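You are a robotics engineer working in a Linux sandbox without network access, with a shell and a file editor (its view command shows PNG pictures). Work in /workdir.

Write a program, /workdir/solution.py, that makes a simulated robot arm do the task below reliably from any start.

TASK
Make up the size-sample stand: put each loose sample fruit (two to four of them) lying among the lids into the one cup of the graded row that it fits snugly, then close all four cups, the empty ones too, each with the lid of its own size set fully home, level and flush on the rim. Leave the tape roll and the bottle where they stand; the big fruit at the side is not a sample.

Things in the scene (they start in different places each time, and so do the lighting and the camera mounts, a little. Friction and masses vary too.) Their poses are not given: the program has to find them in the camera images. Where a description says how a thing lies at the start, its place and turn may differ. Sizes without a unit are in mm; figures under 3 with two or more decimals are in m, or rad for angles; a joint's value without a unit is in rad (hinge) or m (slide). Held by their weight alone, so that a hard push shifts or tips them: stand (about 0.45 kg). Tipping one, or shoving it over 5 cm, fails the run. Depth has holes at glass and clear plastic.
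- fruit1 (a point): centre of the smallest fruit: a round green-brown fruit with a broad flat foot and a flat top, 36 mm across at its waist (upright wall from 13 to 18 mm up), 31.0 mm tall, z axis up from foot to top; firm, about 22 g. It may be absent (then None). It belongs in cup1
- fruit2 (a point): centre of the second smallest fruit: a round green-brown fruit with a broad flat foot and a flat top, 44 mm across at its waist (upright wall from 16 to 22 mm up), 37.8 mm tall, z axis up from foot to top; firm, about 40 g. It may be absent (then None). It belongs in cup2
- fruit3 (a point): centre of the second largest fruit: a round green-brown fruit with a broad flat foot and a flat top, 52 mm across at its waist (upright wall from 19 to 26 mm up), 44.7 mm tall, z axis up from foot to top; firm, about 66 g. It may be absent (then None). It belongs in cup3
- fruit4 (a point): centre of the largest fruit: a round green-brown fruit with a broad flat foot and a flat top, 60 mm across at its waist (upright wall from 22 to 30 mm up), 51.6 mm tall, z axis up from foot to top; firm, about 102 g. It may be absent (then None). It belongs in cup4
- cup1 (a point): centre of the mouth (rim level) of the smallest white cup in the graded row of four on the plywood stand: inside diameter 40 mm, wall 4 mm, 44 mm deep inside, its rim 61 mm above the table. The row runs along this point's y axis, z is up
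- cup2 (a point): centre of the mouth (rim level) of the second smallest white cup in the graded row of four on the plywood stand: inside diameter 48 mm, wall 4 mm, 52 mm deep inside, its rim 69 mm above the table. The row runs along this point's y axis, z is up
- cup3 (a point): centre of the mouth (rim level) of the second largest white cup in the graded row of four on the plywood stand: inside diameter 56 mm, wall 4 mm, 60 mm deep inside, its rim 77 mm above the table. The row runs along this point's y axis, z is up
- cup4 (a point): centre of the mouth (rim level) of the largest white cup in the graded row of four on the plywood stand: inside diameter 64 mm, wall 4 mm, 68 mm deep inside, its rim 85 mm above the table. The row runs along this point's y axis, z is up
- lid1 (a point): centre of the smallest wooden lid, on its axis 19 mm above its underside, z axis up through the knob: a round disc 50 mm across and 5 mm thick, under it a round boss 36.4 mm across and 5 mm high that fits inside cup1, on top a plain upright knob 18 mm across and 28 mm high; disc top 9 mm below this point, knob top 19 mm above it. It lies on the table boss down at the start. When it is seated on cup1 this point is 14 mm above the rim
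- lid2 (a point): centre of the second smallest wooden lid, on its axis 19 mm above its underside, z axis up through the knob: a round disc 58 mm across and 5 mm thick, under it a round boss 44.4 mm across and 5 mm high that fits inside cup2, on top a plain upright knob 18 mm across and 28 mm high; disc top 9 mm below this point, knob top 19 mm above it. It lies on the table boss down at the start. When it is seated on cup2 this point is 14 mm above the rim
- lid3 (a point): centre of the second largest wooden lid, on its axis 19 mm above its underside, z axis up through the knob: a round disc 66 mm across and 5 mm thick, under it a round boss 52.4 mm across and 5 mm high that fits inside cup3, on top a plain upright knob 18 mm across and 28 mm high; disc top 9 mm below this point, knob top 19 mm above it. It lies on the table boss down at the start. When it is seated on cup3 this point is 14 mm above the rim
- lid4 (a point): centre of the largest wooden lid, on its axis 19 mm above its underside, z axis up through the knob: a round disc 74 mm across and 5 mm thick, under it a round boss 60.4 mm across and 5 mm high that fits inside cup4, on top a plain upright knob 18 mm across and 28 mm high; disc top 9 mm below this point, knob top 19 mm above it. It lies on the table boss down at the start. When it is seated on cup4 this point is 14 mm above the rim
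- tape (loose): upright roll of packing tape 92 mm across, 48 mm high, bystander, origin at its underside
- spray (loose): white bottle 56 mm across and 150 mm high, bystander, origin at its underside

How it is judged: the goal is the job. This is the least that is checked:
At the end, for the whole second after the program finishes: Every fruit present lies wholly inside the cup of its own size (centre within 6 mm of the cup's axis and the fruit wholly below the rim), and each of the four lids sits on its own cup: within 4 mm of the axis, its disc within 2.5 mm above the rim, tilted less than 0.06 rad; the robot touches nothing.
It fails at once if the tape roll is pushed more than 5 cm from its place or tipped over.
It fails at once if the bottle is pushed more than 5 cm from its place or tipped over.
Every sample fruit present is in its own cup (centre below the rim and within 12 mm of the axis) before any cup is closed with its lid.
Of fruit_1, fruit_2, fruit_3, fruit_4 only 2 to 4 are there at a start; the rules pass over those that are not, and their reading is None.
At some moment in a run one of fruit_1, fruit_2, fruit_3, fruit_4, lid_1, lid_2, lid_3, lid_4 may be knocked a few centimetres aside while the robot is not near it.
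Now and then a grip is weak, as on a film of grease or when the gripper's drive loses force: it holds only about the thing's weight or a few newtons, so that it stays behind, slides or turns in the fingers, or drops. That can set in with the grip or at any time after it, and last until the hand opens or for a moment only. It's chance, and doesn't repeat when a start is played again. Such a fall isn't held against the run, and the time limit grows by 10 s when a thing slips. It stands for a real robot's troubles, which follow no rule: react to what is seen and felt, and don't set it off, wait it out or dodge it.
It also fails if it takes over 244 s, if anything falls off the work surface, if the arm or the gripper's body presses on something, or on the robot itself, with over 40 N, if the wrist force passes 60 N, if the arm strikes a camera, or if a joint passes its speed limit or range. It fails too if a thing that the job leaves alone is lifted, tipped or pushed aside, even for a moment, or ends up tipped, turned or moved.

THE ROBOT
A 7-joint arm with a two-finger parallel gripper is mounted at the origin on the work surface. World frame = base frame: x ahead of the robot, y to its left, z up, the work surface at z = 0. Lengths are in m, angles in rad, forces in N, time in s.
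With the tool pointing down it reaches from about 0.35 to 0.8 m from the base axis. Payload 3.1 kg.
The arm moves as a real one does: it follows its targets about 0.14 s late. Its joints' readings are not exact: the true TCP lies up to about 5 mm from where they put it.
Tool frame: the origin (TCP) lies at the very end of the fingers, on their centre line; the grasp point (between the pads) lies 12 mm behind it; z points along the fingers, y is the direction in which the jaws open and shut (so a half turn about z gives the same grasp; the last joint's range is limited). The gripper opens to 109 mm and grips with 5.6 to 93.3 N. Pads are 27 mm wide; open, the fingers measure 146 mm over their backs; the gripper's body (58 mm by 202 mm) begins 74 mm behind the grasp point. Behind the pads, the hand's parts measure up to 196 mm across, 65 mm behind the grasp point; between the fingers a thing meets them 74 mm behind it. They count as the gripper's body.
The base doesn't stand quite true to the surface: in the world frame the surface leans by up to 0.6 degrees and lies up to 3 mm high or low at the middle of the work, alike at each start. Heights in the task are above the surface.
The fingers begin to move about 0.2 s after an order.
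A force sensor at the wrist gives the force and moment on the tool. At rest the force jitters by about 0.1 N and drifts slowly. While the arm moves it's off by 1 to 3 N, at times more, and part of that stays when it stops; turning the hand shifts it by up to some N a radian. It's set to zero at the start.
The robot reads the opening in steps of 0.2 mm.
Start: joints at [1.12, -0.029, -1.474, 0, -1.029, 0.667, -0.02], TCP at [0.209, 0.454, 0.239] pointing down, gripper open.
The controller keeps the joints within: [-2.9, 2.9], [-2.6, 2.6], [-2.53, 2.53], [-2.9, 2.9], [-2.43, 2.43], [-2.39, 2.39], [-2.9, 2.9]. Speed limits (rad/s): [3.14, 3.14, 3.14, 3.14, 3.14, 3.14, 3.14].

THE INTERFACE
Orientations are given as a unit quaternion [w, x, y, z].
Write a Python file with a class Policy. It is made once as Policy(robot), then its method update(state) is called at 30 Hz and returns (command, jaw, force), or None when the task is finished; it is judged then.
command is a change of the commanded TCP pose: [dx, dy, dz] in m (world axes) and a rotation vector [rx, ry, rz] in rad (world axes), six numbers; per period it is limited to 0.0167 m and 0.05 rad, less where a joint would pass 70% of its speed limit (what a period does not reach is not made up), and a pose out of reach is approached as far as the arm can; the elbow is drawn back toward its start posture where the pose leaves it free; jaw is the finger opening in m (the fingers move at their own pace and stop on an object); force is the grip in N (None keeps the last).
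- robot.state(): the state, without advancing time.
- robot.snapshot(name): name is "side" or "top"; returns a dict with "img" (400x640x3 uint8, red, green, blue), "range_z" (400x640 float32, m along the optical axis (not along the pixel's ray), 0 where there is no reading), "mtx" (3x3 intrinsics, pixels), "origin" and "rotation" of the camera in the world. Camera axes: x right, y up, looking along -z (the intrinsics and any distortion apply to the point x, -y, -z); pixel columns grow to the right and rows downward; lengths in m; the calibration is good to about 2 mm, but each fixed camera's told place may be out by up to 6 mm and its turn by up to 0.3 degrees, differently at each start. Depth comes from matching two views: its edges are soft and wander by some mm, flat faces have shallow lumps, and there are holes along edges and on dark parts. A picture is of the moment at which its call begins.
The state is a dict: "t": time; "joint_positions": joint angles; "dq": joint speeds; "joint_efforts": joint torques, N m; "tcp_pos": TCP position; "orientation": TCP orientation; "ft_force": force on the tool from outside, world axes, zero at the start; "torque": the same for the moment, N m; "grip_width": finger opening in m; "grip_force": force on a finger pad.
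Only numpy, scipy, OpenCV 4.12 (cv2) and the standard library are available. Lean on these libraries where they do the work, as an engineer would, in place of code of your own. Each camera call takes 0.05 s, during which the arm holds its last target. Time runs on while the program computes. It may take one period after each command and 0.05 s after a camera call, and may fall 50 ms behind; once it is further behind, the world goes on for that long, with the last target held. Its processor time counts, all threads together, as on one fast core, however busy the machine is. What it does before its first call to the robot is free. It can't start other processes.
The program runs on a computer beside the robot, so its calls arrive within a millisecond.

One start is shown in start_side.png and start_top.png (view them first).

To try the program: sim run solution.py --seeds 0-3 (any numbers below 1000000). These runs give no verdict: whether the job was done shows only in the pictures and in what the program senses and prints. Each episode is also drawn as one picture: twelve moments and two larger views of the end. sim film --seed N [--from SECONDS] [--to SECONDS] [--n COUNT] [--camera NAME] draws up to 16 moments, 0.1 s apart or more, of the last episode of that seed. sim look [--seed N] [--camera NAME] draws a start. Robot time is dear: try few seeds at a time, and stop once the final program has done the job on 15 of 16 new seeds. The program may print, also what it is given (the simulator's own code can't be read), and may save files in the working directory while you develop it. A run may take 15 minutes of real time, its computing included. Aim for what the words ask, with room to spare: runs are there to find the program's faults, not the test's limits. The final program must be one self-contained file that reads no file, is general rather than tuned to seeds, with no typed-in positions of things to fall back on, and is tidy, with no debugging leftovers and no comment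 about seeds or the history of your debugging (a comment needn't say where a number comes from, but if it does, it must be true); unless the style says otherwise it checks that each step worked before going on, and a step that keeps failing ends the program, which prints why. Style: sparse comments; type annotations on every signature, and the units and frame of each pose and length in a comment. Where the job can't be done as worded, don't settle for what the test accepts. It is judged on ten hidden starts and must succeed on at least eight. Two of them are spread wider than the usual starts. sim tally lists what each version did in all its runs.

View /workdir/start_side.png

View /workdir/start_top.png

```bash
cd /workdir; ls -la; sim --help; sim run --help; sim look --help; sim film --help; nproc; python3 -V; python3 -c "import matplotlib"
```

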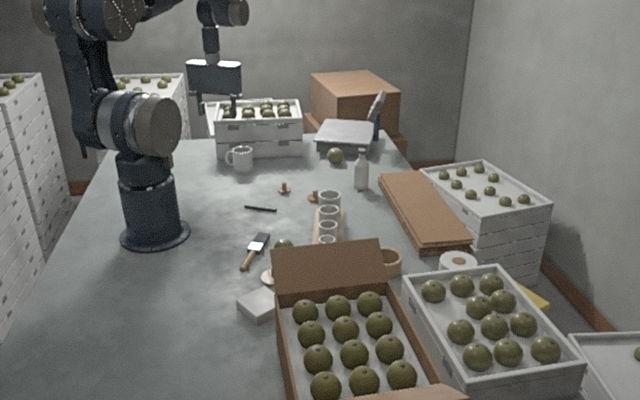

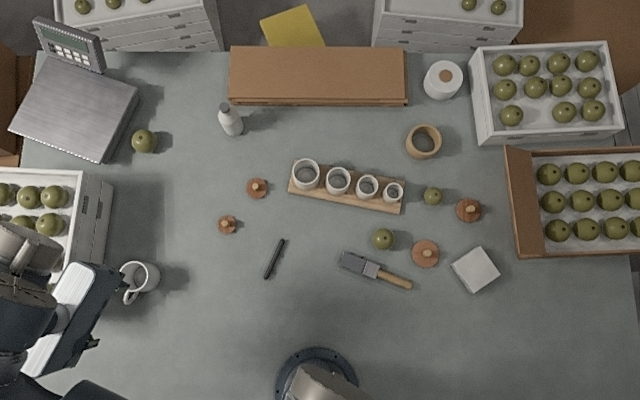

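```text
total 736
drwxr-xr-x  3 agent agent   4096 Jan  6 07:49 .
drwxr-xr-x 23 root  root    4096 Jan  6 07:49 ..
drwxr-xr-x  2 agent agent   4096 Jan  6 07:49 pics
-rw-r--r--  1 agent agent 374243 Jan  1  1970 start_side.png
-rw-r--r--  1 agent agent 361633 Jan  1  1970 start_top.png
usage: sim [-h] {run,look,film,tally} ...

positional arguments:
  {run,look,film,tally}

options:
  -h, --help            show this help message and exit
usage: sim run [-h] [--seeds SEEDS] [--film] program

positional arguments:
  program

options:
  -h, --help     show this help message and exit
  --seeds SEEDS
  --film
usage: sim look [-h] [--seed SEED] [--camera CAMERA]

options:
  -h, --help       show this help message and exit
  --seed SEED
  --camera CAMERA
usage: sim film [-h] [--seed SEED] [--from START] [--to STOP] [--n N]
                [--camera CAMERA]

options:
  -h, --help       show this help message and exit
  --seed SEED
  --from START
  --to STOP
  --n N
  --camera CAMERA
4
Python 3.13.15
Traceback (most recent call last):
  File "<string>", line 1, in <module>
    import matplotlib
ModuleNotFoundError: No module named 'matplotlib'
```

```bash
cd /workdir; mkdir -p data; cat > probe.py <<'E'
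import numpy as np, pickle, time, os
class Policy:
    def __init__(s, robot):
        s.r=robot
        d={'state':robot.state(),'top':[robot.snapshot('top') for _ in range(4)],'side':[robot.snapshot('side') for _ in range(2)]}
        n=len(os.listdir('/workdir/data'))
        k=int(abs(d['top'][0]['origin'][0])*1e6)
        pickle.dump(d,open(f'/workdir/data/s{k}.pkl','wb'))
        print(k,d['state']); 
        for c in ('top','side'):
            print({k:v for k,v in d[c][0].items() if k not in('img','range_z')})
    def update(s,st): return None
E
sim run probe.py --seeds 0-7; ls data pics
```

```text
seed 0: ran (1.6 s)
  peaks (forces smoothed over 0.04 s; joint_speed as a share of its limit): {'wrist_N': 0.63, 'joint_speed': 0.0}
  printed:
    255454 {'t': 0.0, 'joint_positions': array([ 1.11993635e+00, -2.20030819e-02, -1.48632190e+00,  1.31503174e-03,
           -1.03166965e+00,  6.67131512e-01, -1.99958591e-02]), 'dq': array([-0.00181476, -0.00656554,  0.0047916 , -0.00042942,  0.00410516,
            0.00200851,  0.00039398]), 'joint_efforts': array([ 3.17621510e-01, -4.86690783e+01,  4.93966452e+01, -2.54851079e+00,
            3.66515559e+00, -4.34167528e-02,  1.96146454e-02]), 'tcp_pos': array([0.20512761, 0.44812551, 0.22873746]), 'orientation': array([-0.00951758, -0.53963689,  0.84182881, -0.00506894]), 'ft_force': array([0., 0., 0.]), 'torque': array([-0.00294334, -0.00190386, -0.00442725]), 'grip_force': 0.0, 'grip_width': 0.109385}
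    {'mtx': array([[440.47209341,   0.        , 312.25293388],
           [  0.        , 440.47209341, 196.05784704],
           [  0.        ,   0.        ,   1.        ]]), 'origin': array([0.25545427, 0.0079335 , 1.19203404]), 'rotation': array([-0.69375294, -0.08108533,  0.0825513 ,  0.71085675])}
    {'mtx': array([[532.92485932,   0.        , 320.47705636],
           [  0.        , 532.92485932, 204.66267875],
           [  0.        ,   0.        ,   1.        ]]), 'origin': array([ 0.28096024, -1.49435003,  0.82124033]), 'rotation': array([ 0.84594319,  0.52790417, -0.04626416, -0.05964005])}
seed 1: ran (1.6 s)
  peaks (forces smoothed over 0.04 s; joint_speed as a share of its limit): {'wrist_N': 0.63, 'joint_speed': 0.0}
  printed:
    237810 {'t': 0.0, 'joint_positions': array([ 1.11993886e+00, -2.20007857e-02, -1.48632540e+00,  1.31253775e-03,
           -1.03166894e+00,  6.67138139e-01, -2.00008115e-02]), 'dq': array([-0.00145463, -0.00565095,  0.00949016,  0.00170108,  0.00441429,
            0.00013916,  0.00109954]), 'joint_efforts': array([ 3.20483764e-01, -4.86477804e+01,  4.94068839e+01, -2.52315804e+00,
            3.68412748e+00, -3.52368726e-02,  1.92811778e-02]), 'tcp_pos': array([0.20512585, 0.44812194, 0.2287347 ]), 'orientation': array([-0.00952193, -0.53963987,  0.84182683, -0.00507304]), 'ft_force': array([0., 0., 0.]), 'torque': array([ 0.00436886, -0.00999574,  0.00295734]), 'grip_force': 0.0, 'grip_width': 0.109385}
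    {'mtx': array([[440.47209341,   0.        , 312.25293388],
           [  0.        , 440.47209341, 196.05784704],
           [  0.        ,   0.        ,   1.        ]]), 'origin': array([0.23781004, 0.01854239, 1.2129594 ]), 'rotation': array([-0.68798407, -0.08584697,  0.08317812,  0.71581396])}
    {'mtx': array([[532.92485932,   0.        , 320.47705636],
           [  0.        , 532.92485932, 204.66267875],
           [  0.        ,   0.        ,   1.        ]]), 'origin': array([ 0.28043211, -1.47999619,  0.83563069]), 'rotation': array([ 0.84749219,  0.52414739, -0.03611098, -0.07564722])}
seed 2: ran (1.6 s)
  peaks (forces smoothed over 0.04 s; joint_speed as a share of its limit): {'wrist_N': 0.63, 'joint_speed': 0.0}
  printed:
    249204 {'t': 0.0, 'joint_positions': array([ 1.11994223e+00, -2.20006999e-02, -1.48632379e+00,  1.31479809e-03,
           -1.03167167e+00,  6.67140149e-01, -1.99991417e-02]), 'dq': array([ 0.00218315, -0.00466835,  0.00830704, -0.00222481,  0.00411028,
           -0.00111743,  0.00033827]), 'joint_efforts': array([ 3.17237288e-01, -4.86673294e+01,  4.93750525e+01, -2.54874310e+00,
            3.67099038e+00, -4.19712956e-02, -3.42238521e-03]), 'tcp_pos': array([0.20512276, 0.44812188, 0.22873527]), 'orientation': array([-0.00952387, -0.53964069,  0.84182628, -0.00507295]), 'ft_force': array([0., 0., 0.]), 'torque': array([ 0.00110028,  0.00574024, -0.00312635]), 'grip_force': 0.0, 'grip_width': 0.109385}
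    {'mtx': array([[440.47209341,   0.        , 312.25293388],
           [  0.        , 440.47209341, 196.05784704],
           [  0.        ,   0.        ,   1.        ]]), 'origin': array([0.24920433, 0.03550692, 1.21831457]), 'rotation': array([-0.66744705, -0.07792522,  0.08861316,  0.73524812])}
    {'mtx': array([[532.92485932,   0.        , 320.47705636],
           [  0.        , 532.92485932, 204.66267875],
           [  0.        ,   0.        ,   1.        ]]), 'origin': array([ 0.27656242, -1.47602731,  0.85735549]), 'rotation': array([ 0.85215651,  0.51710485, -0.04961114, -0.06301263])}
seed 3: ran (1.6 s)
  peaks (forces smoothed over 0.04 s; joint_speed as a share of its limit): {'wrist_N': 0.63, 'joint_speed': 0.0}
  printed:
    262227 {'t': 0.0, 'joint_positions': array([ 1.11993980e+00, -2.20011507e-02, -1.48632629e+00,  1.31451335e-03,
           -1.03166557e+00,  6.67136819e-01, -1.99983516e-02]), 'dq': array([ 8.97642079e-04, -4.18230541e-03,  6.34518050e-03, -1.65141613e-03,
            2.91714163e-03, -3.22862877e-03,  1.71141823e-05]), 'joint_efforts': array([ 3.38860194e-01, -4.86582345e+01,  4.93861719e+01, -2.56819345e+00,
            3.67043667e+00, -2.96094683e-02,  2.37261376e-02]), 'tcp_pos': array([0.20512534, 0.44812414, 0.22873466]), 'orientation': array([-0.00952065, -0.53963934,  0.84182719, -0.00507113]), 'ft_force': array([0., 0., 0.]), 'torque': array([-0.00290766, -0.00404218, -0.00618119]), 'grip_force': 0.0, 'grip_width': 0.109385}
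    {'mtx': array([[440.47209341,   0.        , 312.25293388],
           [  0.        , 440.47209341, 196.05784704],
           [  0.        ,   0.        ,   1.        ]]), 'origin': array([0.26222767, 0.01871035, 1.21933974]), 'rotation': array([ 0.71130797,  0.07447157, -0.07007292, -0.69540257])}
    {'mtx': array([[532.92485932,   0.        , 320.47705636],
           [  0.        , 532.92485932, 204.66267875],
           [  0.        ,   0.        ,   1.        ]]), 'origin': array([ 0.26050268, -1.47049463,  0.82175992]), 'rotation': array([ 0.84698714,  0.52564009, -0.04891172, -0.06263329])}
seed 4: ran (1.6 s)
  peaks (forces smoothed over 0.04 s; joint_speed as a share of its limit): {'wrist_N': 0.63, 'joint_speed': 0.0}
  printed:
    238843 {'t': 0.0, 'joint_positions': array([ 1.11993945e+00, -2.20006802e-02, -1.48632449e+00,  1.31652239e-03,
           -1.03166842e+00,  6.67136648e-01, -2.00037888e-02]), 'dq': array([-6.40818192e-05, -6.63922538e-03,  5.70057190e-03,  1.51399302e-04,
            3.86166909e-03, -2.22350171e-03,  1.07288826e-05]), 'joint_efforts': array([ 3.24880405e-01, -4.86845659e+01,  4.93783889e+01, -2.54483732e+00,
            3.66074800e+00, -1.39330626e-02, -8.58179533e-03]), 'tcp_pos': array([0.20512436, 0.44812397, 0.2287351 ]), 'orientation': array([-0.00952177, -0.53964158,  0.84182575, -0.00507061]), 'ft_force': array([0., 0., 0.]), 'torque': array([ 0.01148105, -0.00824617,  0.01232934]), 'grip_force': 0.0, 'grip_width': 0.109385}
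    {'mtx': array([[440.47209341,   0.        , 312.25293388],
           [  0.        , 440.47209341, 196.05784704],
           [  0.        ,   0.        ,   1.        ]]), 'origin': array([0.2388437 , 0.00544538, 1.21637781]), 'rotation': array([ 0.73063168,  0.08607695, -0.08350664, -0.67215679])}
    {'mtx': array([[532.92485932,   0.        , 320.47705636],
           [  0.        , 532.92485932, 204.66267875],
           [  0.        ,   0.        ,   1.        ]]), 'origin': array([ 0.29596907, -1.50711401,  0.85032305]), 'rotation': array([ 0.84915461,  0.52447286, -0.0359241 , -0.05073588])}
seed 5: ran (1.6 s)
  peaks (forces smoothed over 0.04 s; joint_speed as a share of its limit): {'wrist_N': 0.63, 'joint_speed': 0.0}
  printed:
    247822 {'t': 0.0, 'joint_positions': array([ 1.11993999e+00, -2.20033369e-02, -1.48632515e+00,  1.31069245e-03,
           -1.03166794e+00,  6.67133500e-01, -2.00045477e-02]), 'dq': array([-0.00055997, -0.00772863,  0.00758007, -0.00046781,  0.00400268,
           -0.00483624, -0.00141712]), 'joint_efforts': array([ 3.33763699e-01, -4.86897388e+01,  4.93979088e+01, -2.57799675e+00,
            3.65690475e+00, -4.72605910e-02,  2.83059905e-02]), 'tcp_pos': array([0.2051273 , 0.44812418, 0.22873613]), 'orientation': array([-0.00951785, -0.53964186,  0.84182561, -0.0050716 ]), 'ft_force': array([0., 0., 0.]), 'torque': array([-0.00097028,  0.00259713,  0.00416323]), 'grip_force': 0.0, 'grip_width': 0.109385}
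    {'mtx': array([[440.47209341,   0.        , 312.25293388],
           [  0.        , 440.47209341, 196.05784704],
           [  0.        ,   0.        ,   1.        ]]), 'origin': array([0.24782202, 0.03037005, 1.20406635]), 'rotation': array([-0.66593073, -0.07736909,  0.08410731,  0.73720842])}
    {'mtx': array([[532.92485932,   0.        , 320.47705636],
           [  0.        , 532.92485932, 204.66267875],
           [  0.        ,   0.        ,   1.        ]]), 'origin': array([ 0.26342173, -1.48329785,  0.84096961]), 'rotation': array([ 0.84408406,  0.52941839, -0.03815457, -0.07604278])}
seed 6: ran (1.6 s)
  peaks (forces smoothed over 0.04 s; joint_speed as a share of its limit): {'wrist_N': 0.63, 'joint_speed': 0.0}
  printed:
    274972 {'t': 0.0, 'joint_positions': array([ 1.11993613e+00, -2.20037484e-02, -1.48632524e+00,  1.31343845e-03,
           -1.03167250e+00,  6.67139717e-01, -2.00002126e-02]), 'dq': array([ 0.00081031, -0.00683202,  0.0060453 ,  0.00033356,  0.00341838,
           -0.00237396,  0.00024395]), 'joint_efforts': array([ 3.42942045e-01, -4.86488840e+01,  4.93975541e+01, -2.54469015e+00,
            3.64749375e+00, -3.10542832e-02,  4.41140933e-03]), 'tcp_pos': array([0.20512589, 0.44811994, 0.22873599]), 'orientation': array([-0.00952302, -0.53963851,  0.84182768, -0.00507318]), 'ft_force': array([0., 0., 0.]), 'torque': array([0.00505102, 0.00183812, 0.0023427 ]), 'grip_force': 0.0, 'grip_width': 0.109385}
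    {'mtx': array([[440.47209341,   0.        , 312.25293388],
           [  0.        , 440.47209341, 196.05784704],
           [  0.        ,   0.        ,   1.        ]]), 'origin': array([0.27497205, 0.00437661, 1.20669904]), 'rotation': array([ 0.71177054,  0.07419371, -0.07812576, -0.69409968])}
    {'mtx': array([[532.92485932,   0.        , 320.47705636],
           [  0.        , 532.92485932, 204.66267875],
           [  0.        ,   0.        ,   1.        ]]), 'origin': array([ 0.28102495, -1.49376499,  0.83450155]), 'rotation': array([ 0.84592398,  0.52889967, -0.05007967, -0.04658111])}
seed 7: ran (1.6 s)
  peaks (forces smoothed over 0.04 s; joint_speed as a share of its limit): {'wrist_N': 0.63, 'joint_speed': 0.0}
  printed:
    234711 {'t': 0.0, 'joint_positions': array([ 1.11993705e+00, -2.20005947e-02, -1.48632577e+00,  1.30973026e-03,
           -1.03166840e+00,  6.67134311e-01, -2.00003443e-02]), 'dq': array([ 0.00075944, -0.00532943,  0.00885218, -0.00184082,  0.00382465,
           -0.00076671, -0.0009115 ]), 'joint_efforts': array([ 3.61322659e-01, -4.86820975e+01,  4.93621325e+01, -2.52498120e+00,
            3.65918206e+00, -6.63141505e-02,  2.11799949e-02]), 'tcp_pos': array([0.20512853, 0.44812232, 0.22873445]), 'orientation': array([-0.00951958, -0.53963879,  0.84182755, -0.00507323]), 'ft_force': array([0., 0., 0.]), 'torque': array([-0.00616564,  0.00412904,  0.01118583]), 'grip_force': 0.0, 'grip_width': 0.109385}
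    {'mtx': array([[440.47209341,   0.        , 312.25293388],
           [  0.        , 440.47209341, 196.05784704],
           [  0.        ,   0.        ,   1.        ]]), 'origin': array([0.23471157, 0.00908764, 1.19697124]), 'rotation': array([ 0.73745229,  0.08741454, -0.08544643, -0.66424523])}
    {'mtx': array([[532.92485932,   0.        , 320.47705636],
           [  0.        , 532.92485932, 204.66267875],
           [  0.        ,   0.        ,   1.        ]]), 'origin': array([ 0.26238521, -1.49857415,  0.8415615 ]), 'rotation': array([ 0.84811422,  0.52353693, -0.03403467, -0.07384445])}
8 run
data:
s234711.pkl
s237810.pkl
s238843.pkl
s247822.pkl
s249204.pkl
s255454.pkl
s262227.pkl
s274972.pkl

pics:
```

```bash
cd /workdir; ls -R run | head -30; cat > view.py <<'E'
import numpy as np, pickle, cv2
from scipy.spatial.transform import Rotation as R
K=[255454,237810,249204,262227,238843,247822,274972,234711]
def load(i): return pickle.load(open(f'data/s{K[i]}.pkl','rb'))
def cloud(s,z=None):
    if z is None: z=s['range_z']
    M=s['mtx']; v,u=np.mgrid[:400,:640]
    p=np.stack([(u-M[0,2])/M[0,0]*z,-(v-M[1,2])/M[1,1]*z,-z],-1)
    q=s['rotation']; r=R.from_quat([*q[1:],q[0]]).as_matrix()
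    return p@r.T+s['origin']
if __name__=='__main__':
    ims=[load(i)['top'][0]['img'][...,::-1] for i in range(8)]
    cv2.imwrite('pics/a.png',np.vstack([np.hstack(ims[i:i+2]) for i in range(0,8,2)]))
    d=load(0); s=d['top'][0]; P=cloud(s)
    h=cv2.applyColorMap(np.clip((P[...,2]+.01)/.11*255,0,255).astype('u1'),cv2.COLORMAP_TURBO); h[s['range_z']==0]=0
    cr=lambda a:cv2.resize(a[100:320,180:520],None,fx=4,fy=4,interpolation=cv2.INTER_NEAREST)
    cv2.imwrite('pics/b.png',np.vstack([cr(s['img'][...,::-1]),cr(h)]))
    print(s.keys())
    a=np.array([x['range_z'] for x in d['top']]); ok=(a>0).all(0); print(np.median(a.std(0)[ok]))
    a=np.array([x['img'] for x in d['top']]).astype(float); print(np.median(a.std(0)))
E
python3 view.py
```

View /workdir/pics/a.png

View /workdir/pics/b.png

```text
dict_keys(['img', 'range_z', 'mtx', 'origin', 'rotation'])
0.0021776059
1.479019945774904
ls: cannot access 'run': No such file or directory
```

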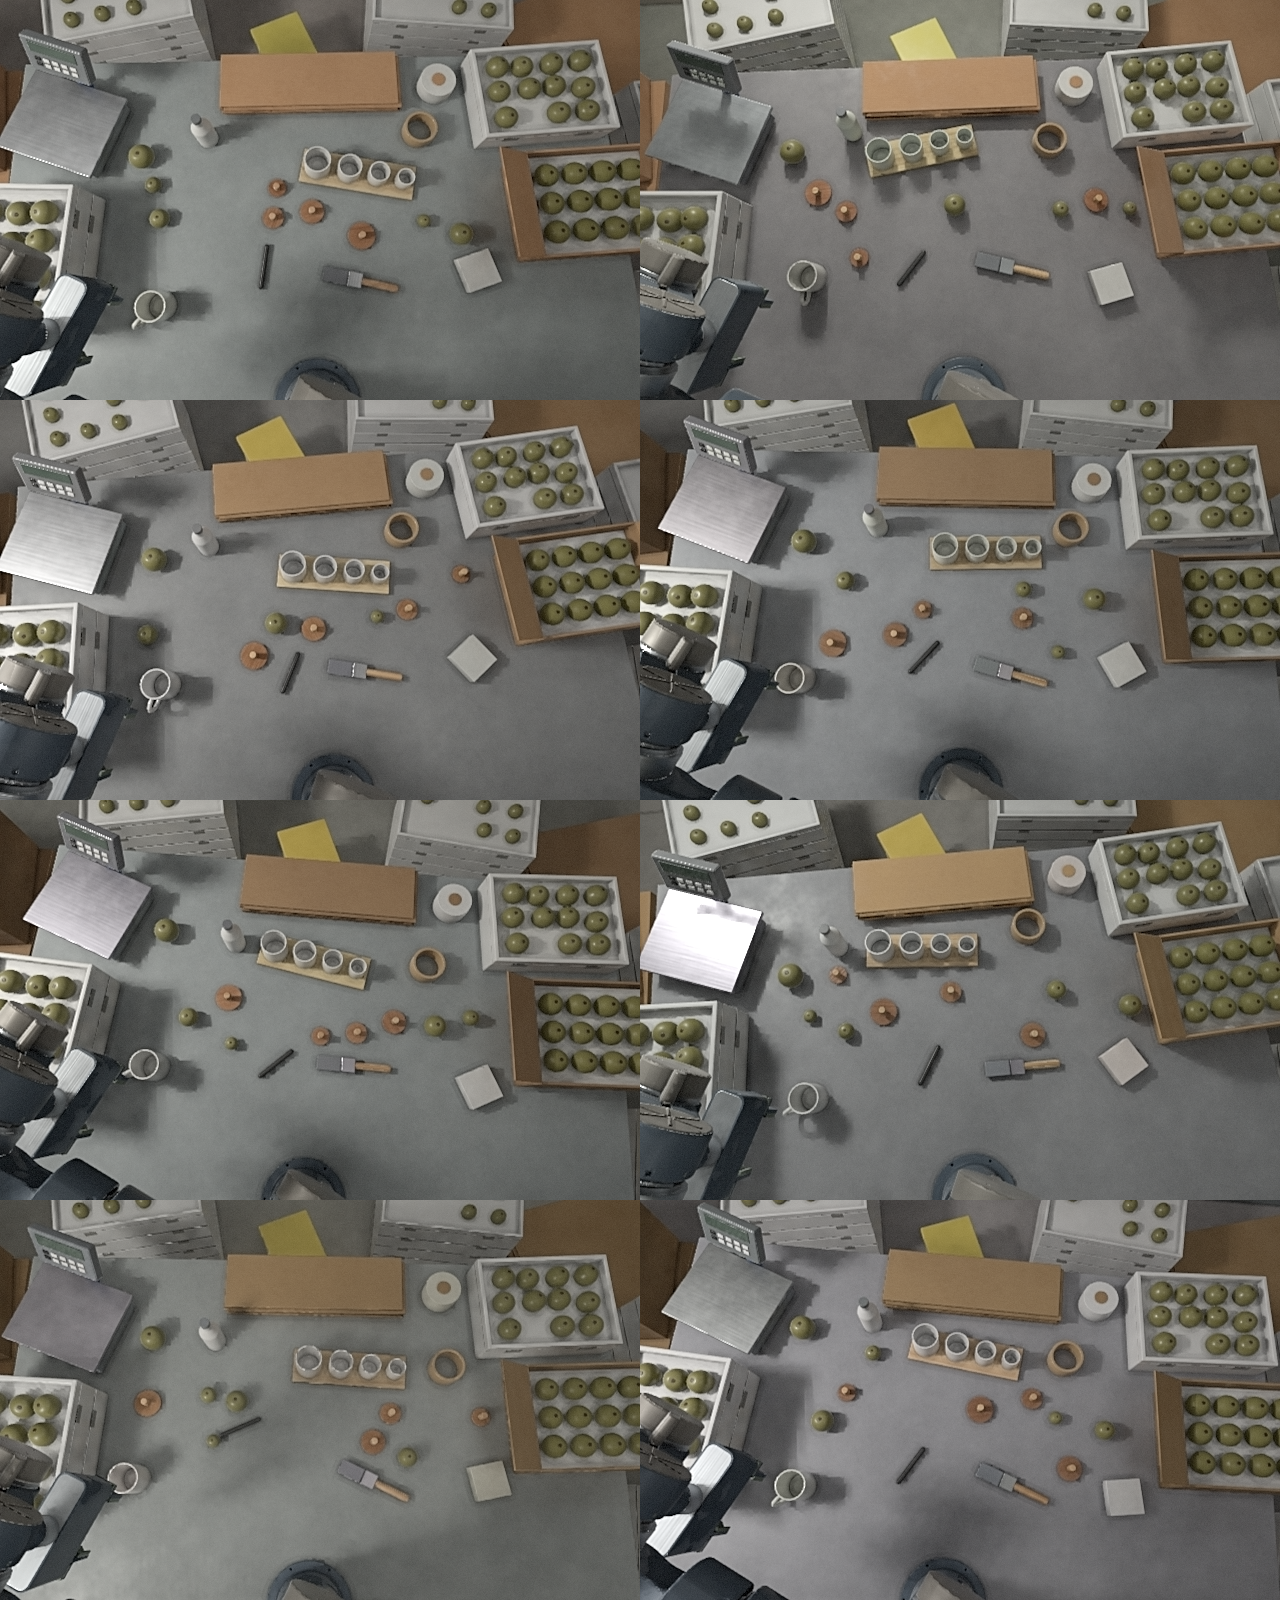

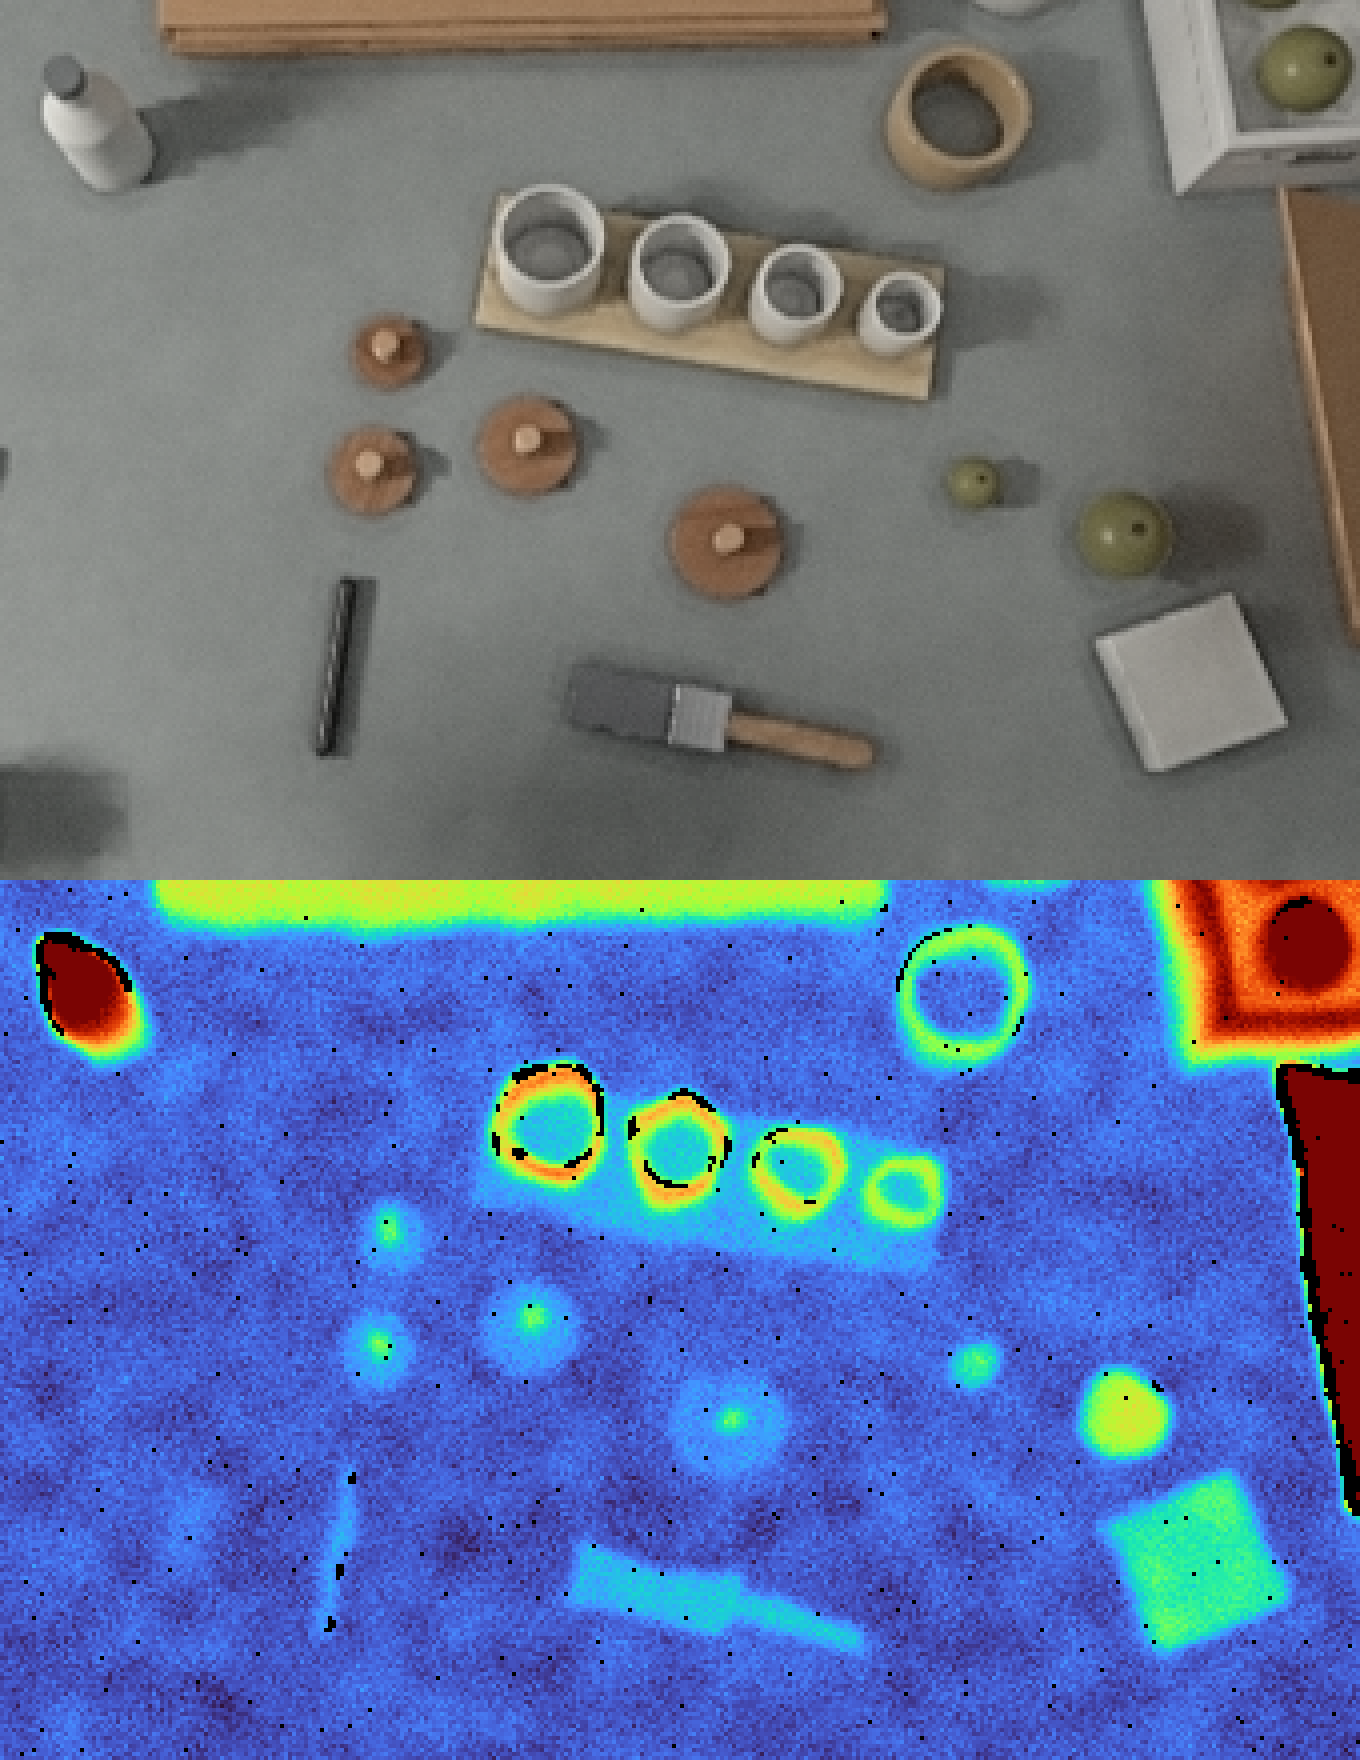

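```bash
cd /workdir; cat > probe2.py <<'E'
import numpy as np, pickle
from scipy.spatial.transform import Rotation as R
def rot(s): q=s['orientation']; return R.from_quat([*q[1:],q[0]])
def down(y): return R.from_euler('z',y)*R.from_euler('y',np.pi)
class Policy:
    def __init__(s, robot):
        s.r=robot; s.s=robot.state(); s.g=s.run(); s.log=[]; s.snaps=[]; s.jaw=.109
        s.p=s.s['tcp_pos'].copy(); s.R=rot(s.s)
    def update(s,st):
        s.s=st; s.log.append((st,s.p.copy(),s.R.as_quat()))
        try: c=next(s.g)
        except StopIteration:
            pickle.dump((s.log,s.snaps),open('/workdir/data/p2.pkl','wb')); return None
        return c,s.jaw,20
    def wait(s,t):
        for _ in range(int(t*30)): yield np.zeros(6)
    def move(s,p,y,T):
        n=int(T*30); d=np.array(p)-s.p; w=(down(y)*s.R.inv()).as_rotvec(); f=lambda u:u*u*u*(10-15*u+6*u*u)
        for i in range(n):
            k=f((i+1)/n)-f(i/n); s.p=s.p+d*k; s.R=R.from_rotvec(w*k)*s.R
            yield np.r_[d*k,w*k]
    def rep(s,n):
        st=s.s; print(n,round(st['t'],2),'err',((st['tcp_pos']-s.p)*1e3).round(2),(rot(st)*s.R.inv()).as_rotvec().round(4),'q',st['joint_positions'].round(2),'F',st['ft_force'].round(2),st['torque'].round(3))
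    def snap(s): s.snaps.append((s.s,s.r.snapshot('top'),s.r.snapshot('side')))
    def touch(s):
        f0=s.s['ft_force'].copy()
        while s.s['ft_force'][2]-f0[2]<6:
            s.p=s.p+[0,0,-.0003]; yield np.array([0,0,-.0003,0,0,0])
        s.rep('touch'); print(s.s['tcp_pos'])
        yield from s.wait(1); s.rep('touch2'); print(s.s['tcp_pos'])
    def run(s):
        for i in range(3):
            yield from s.wait(.5); s.rep('rest')
        yield from s.move([.3,.35,.27],0.6,1.5)
        for p,y in [([.5,.2,.22],0),([.62,0,.14],0),([.62,-.15,.14],0),([.62,-.15,.14],1.57),([.45,-.3,.2],0),([.3,0,.2],0),([.3,.15,.1],0)]:
            yield from s.move(p,y,1.6); s.rep('end')
            for i in range(3): yield from s.wait(.3); s.rep('   ')
            s.snap()
        s.jaw=0.03
        yield from s.move([.38,.22,.02],0,1.5); yield from s.wait(.5); s.snap()
        yield from s.touch()
        yield from s.move([.38,.22,.1],0,1)
E
sim run probe2.py --seeds 0; ls -R run pics
```

```text
seed 0: ran (30.27 s)
  peaks (forces smoothed over 0.04 s; joint_speed as a share of its limit): {'wrist_N': 13.08, 'joint_speed': 0.48}
  printed:
    rest 0.5 err [-0.11 -0.18 -0.22] [-0.0005  0.0003  0.    ] q [ 1.12 -0.02 -1.49  0.   -1.03  0.67 -0.02] F [-0.19 -0.32 -0.38] [-0.029  0.007  0.004]
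    rest 1.0 err [-0.09 -0.15 -0.19] [-0.0004  0.0003  0.    ] q [ 1.12 -0.02 -1.49  0.   -1.03  0.67 -0.02] F [-0.04 -0.14 -0.54] [-0.006  0.002 -0.003]
    rest 1.5 err [-0.09 -0.15 -0.18] [-0.0004  0.0002  0.    ] q [ 1.12 -0.02 -1.49  0.   -1.03  0.67 -0.02] F [-0.21 -0.1  -0.44] [-0.017  0.004 -0.013]
    end 4.6 err [1.92 6.95 9.52] [-0.0024 -0.0207  0.0046] q [ 0.38  0.08 -1.39 -0.01 -0.97  0.68  0.38] F [ 4.48 -3.82 -0.32] [-0.206 -0.116  0.043]
        4.9 err [ 3.32  6.77 10.16] [-0.0017 -0.022   0.0012] q [ 0.38  0.08 -1.39 -0.01 -0.97  0.68  0.38] F [ 3.74 -3.56 -0.32] [-0.152 -0.055  0.051]
        5.2 err [3.61 6.23 9.83] [-0.0019 -0.0216  0.0001] q [ 0.38  0.08 -1.39 -0.01 -0.97  0.68  0.38] F [ 3.56 -3.82 -0.43] [-0.177 -0.068  0.045]
        5.5 err [3.69 6.12 9.79] [-0.0019 -0.0215 -0.0001] q [ 0.38  0.08 -1.39 -0.01 -0.97  0.68  0.38] F [ 3.58 -3.85 -0.38] [-0.169 -0.073  0.038]
    end 7.2 err [2.53 7.69 9.87] [-0.0018 -0.0209 -0.0007] q [-0.    0.35 -1.27 -0.   -0.83  0.68 -0.  ] F [ 4.07 -4.01 -0.29] [-0.196 -0.101  0.043]
        7.5 err [ 3.7   7.11 10.36] [-0.0015 -0.0222  0.0012] q [-0.    0.35 -1.27 -0.   -0.83  0.68 -0.  ] F [ 3.84 -3.91 -0.14] [-0.159 -0.058  0.046]
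        7.8 err [3.66 6.42 9.86] [-0.0015 -0.0215  0.0002] q [-0.    0.35 -1.27 -0.   -0.83  0.68 -0.  ] F [ 4.14 -3.55 -0.22] [-0.163 -0.074  0.042]
        8.1 err [3.73 6.29 9.83] [-0.0015 -0.0215 -0.    ] q [-0.    0.35 -1.27 -0.   -0.83  0.68 -0.  ] F [ 4.18 -3.4  -0.04] [-0.172 -0.077  0.039]
    end 9.8 err [3.65 7.54 9.64] [-0.0017 -0.0213 -0.0001] q [-0.24  0.4  -1.21  0.   -0.81  0.7  -0.24] F [ 3.87 -3.95 -0.2 ] [-0.211 -0.074  0.042]
        10.1 err [3.78 6.87 9.86] [-0.0015 -0.0216  0.0009] q [-0.24  0.4  -1.21  0.   -0.81  0.7  -0.24] F [ 3.81 -3.89  0.09] [-0.173 -0.078  0.044]
        10.4 err [3.66 6.4  9.75] [-0.0015 -0.0214  0.0001] q [-0.24  0.4  -1.21  0.   -0.81  0.7  -0.24] F [ 3.76 -3.72 -0.11] [-0.166 -0.062  0.046]
        10.7 err [3.65 6.3  9.71] [-0.0015 -0.0214 -0.    ] q [-0.24  0.4  -1.21  0.   -0.81  0.7  -0.24] F [ 4.05 -3.7  -0.07] [-0.171 -0.088  0.042]
    end 12.4 err [3.8  5.76 9.59] [ 0.0206 -0.0034 -0.1269] q [-0.26  0.42 -1.18  0.02 -0.81  0.73 -1.7 ] F [-1.94  0.19 -0.17] [-0.069  0.08  -0.001]
        12.7 err [3.56 6.09 9.63] [ 0.0213 -0.0027 -0.1115] q [-0.26  0.43 -1.18  0.02 -0.81  0.73 -1.72] F [-1.52  0.13 -0.22] [-0.073  0.083 -0.008]
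        13.0 err [3.7  6.11 9.69] [ 0.0213 -0.003  -0.1113] q [-0.26  0.43 -1.18  0.02 -0.81  0.73 -1.72] F [-1.54 -0.   -0.19] [-0.078  0.08  -0.008]
        13.3 err [3.62 6.15 9.68] [ 0.0214 -0.0027 -0.1113] q [-0.26  0.43 -1.18  0.02 -0.81  0.73 -1.72] F [-1.69 -0.14 -0.48] [-0.065  0.086  0.003]
    end 15.0 err [ 5.77  6.7  12.  ] [-0.0032 -0.0258  0.0137] q [-0.6   0.07 -1.43  0.01 -0.96  0.65 -0.61] F [ 3.16 -4.28 -0.03] [-0.203 -0.024  0.015]
        15.3 err [ 4.24  6.28 10.76] [-0.0025 -0.0233  0.0004] q [-0.6   0.07 -1.44  0.01 -0.96  0.65 -0.6 ] F [ 3.95 -3.91 -0.13] [-0.156 -0.084  0.041]
        15.6 err [3.9  6.32 9.91] [-0.0018 -0.0219  0.0002] q [-0.6   0.08 -1.44  0.01 -0.96  0.65 -0.6 ] F [ 3.83 -4.27  0.08] [-0.18  -0.069  0.049]
        15.9 err [3.8  6.33 9.78] [-0.0018 -0.0216  0.0002] q [-0.6   0.08 -1.44  0.01 -0.96  0.65 -0.6 ] F [ 4.03 -3.9  -0.19] [-0.169 -0.079  0.056]
    end 17.6 err [ 6.09  4.44 12.3 ] [-0.0013 -0.0296  0.0031] q [-0.02 -0.67 -1.99 -0.   -1.34  0.45 -0.02] F [ 3.54 -3.08 -0.4 ] [-0.098 -0.026  0.031]
        17.9 err [ 3.85  5.53 10.  ] [-0.002  -0.0224 -0.0018] q [-0.01 -0.66 -1.99 -0.   -1.34  0.45 -0.01] F [ 3.76 -3.65 -0.13] [-0.171 -0.067  0.038]
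        18.2 err [3.55 5.88 9.58] [-0.002  -0.0212 -0.0008] q [-0.01 -0.66 -1.99 -0.   -1.34  0.45 -0.01] F [ 3.92 -3.77 -0.24] [-0.164 -0.081  0.037]
        18.5 err [3.41 6.05 9.44] [-0.002  -0.0208 -0.0002] q [-0.01 -0.66 -1.99 -0.   -1.34  0.45 -0.01] F [ 3.86 -4.07  0.03] [-0.167 -0.075  0.051]
    end 20.2 err [ 3.02  4.97 10.13] [-0.0021 -0.02    0.0009] q [ 0.46 -0.49 -2.11 -0.01 -1.18  0.33  0.46] F [ 3.95 -3.78 -0.11] [-0.135 -0.067  0.044]
        20.5 err [3.74 5.75 9.79] [-0.0018 -0.0217 -0.0012] q [ 0.46 -0.49 -2.11 -0.01 -1.18  0.33  0.46] F [ 4.02 -4.02 -0.11] [-0.175 -0.078  0.05 ]
        20.8 err [3.85 6.14 9.66] [-0.0017 -0.0219 -0.0003] q [ 0.46 -0.49 -2.11 -0.01 -1.18  0.33  0.46] F [ 3.99 -3.98 -0.02] [-0.166 -0.065  0.053]
        21.1 err [3.91 6.26 9.78] [-0.0016 -0.022  -0.0001] q [ 0.46 -0.49 -2.11 -0.01 -1.18  0.32  0.46] F [ 3.74 -3.77  0.13] [-0.181 -0.068  0.053]
    touch 26.97 err [ 3.61  6.29 11.03] [-0.0017 -0.0213  0.    ] q [ 0.52  0.01 -1.95 -0.01 -0.88  0.28  0.53] F [ 3.39 -4.14  8.77] [-0.283  0.041  0.047]
    [ 0.38361404  0.2262906  -0.00197029]
    touch2 27.97 err [ 3.71  6.31 11.  ] [-0.002  -0.021   0.0002] q [ 0.52  0.01 -1.95 -0.01 -0.88  0.28  0.53] F [ 1.39 -4.93 12.77] [-0.37   0.534  0.052]
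    [ 0.38371202  0.22631173 -0.00199731]
seed 0 drawn, picture: /workdir/pics/film_9_0.png
1 run
pics:
a.png
b.png
film_9_0.png
ls: cannot access 'run': No such file or directory
```

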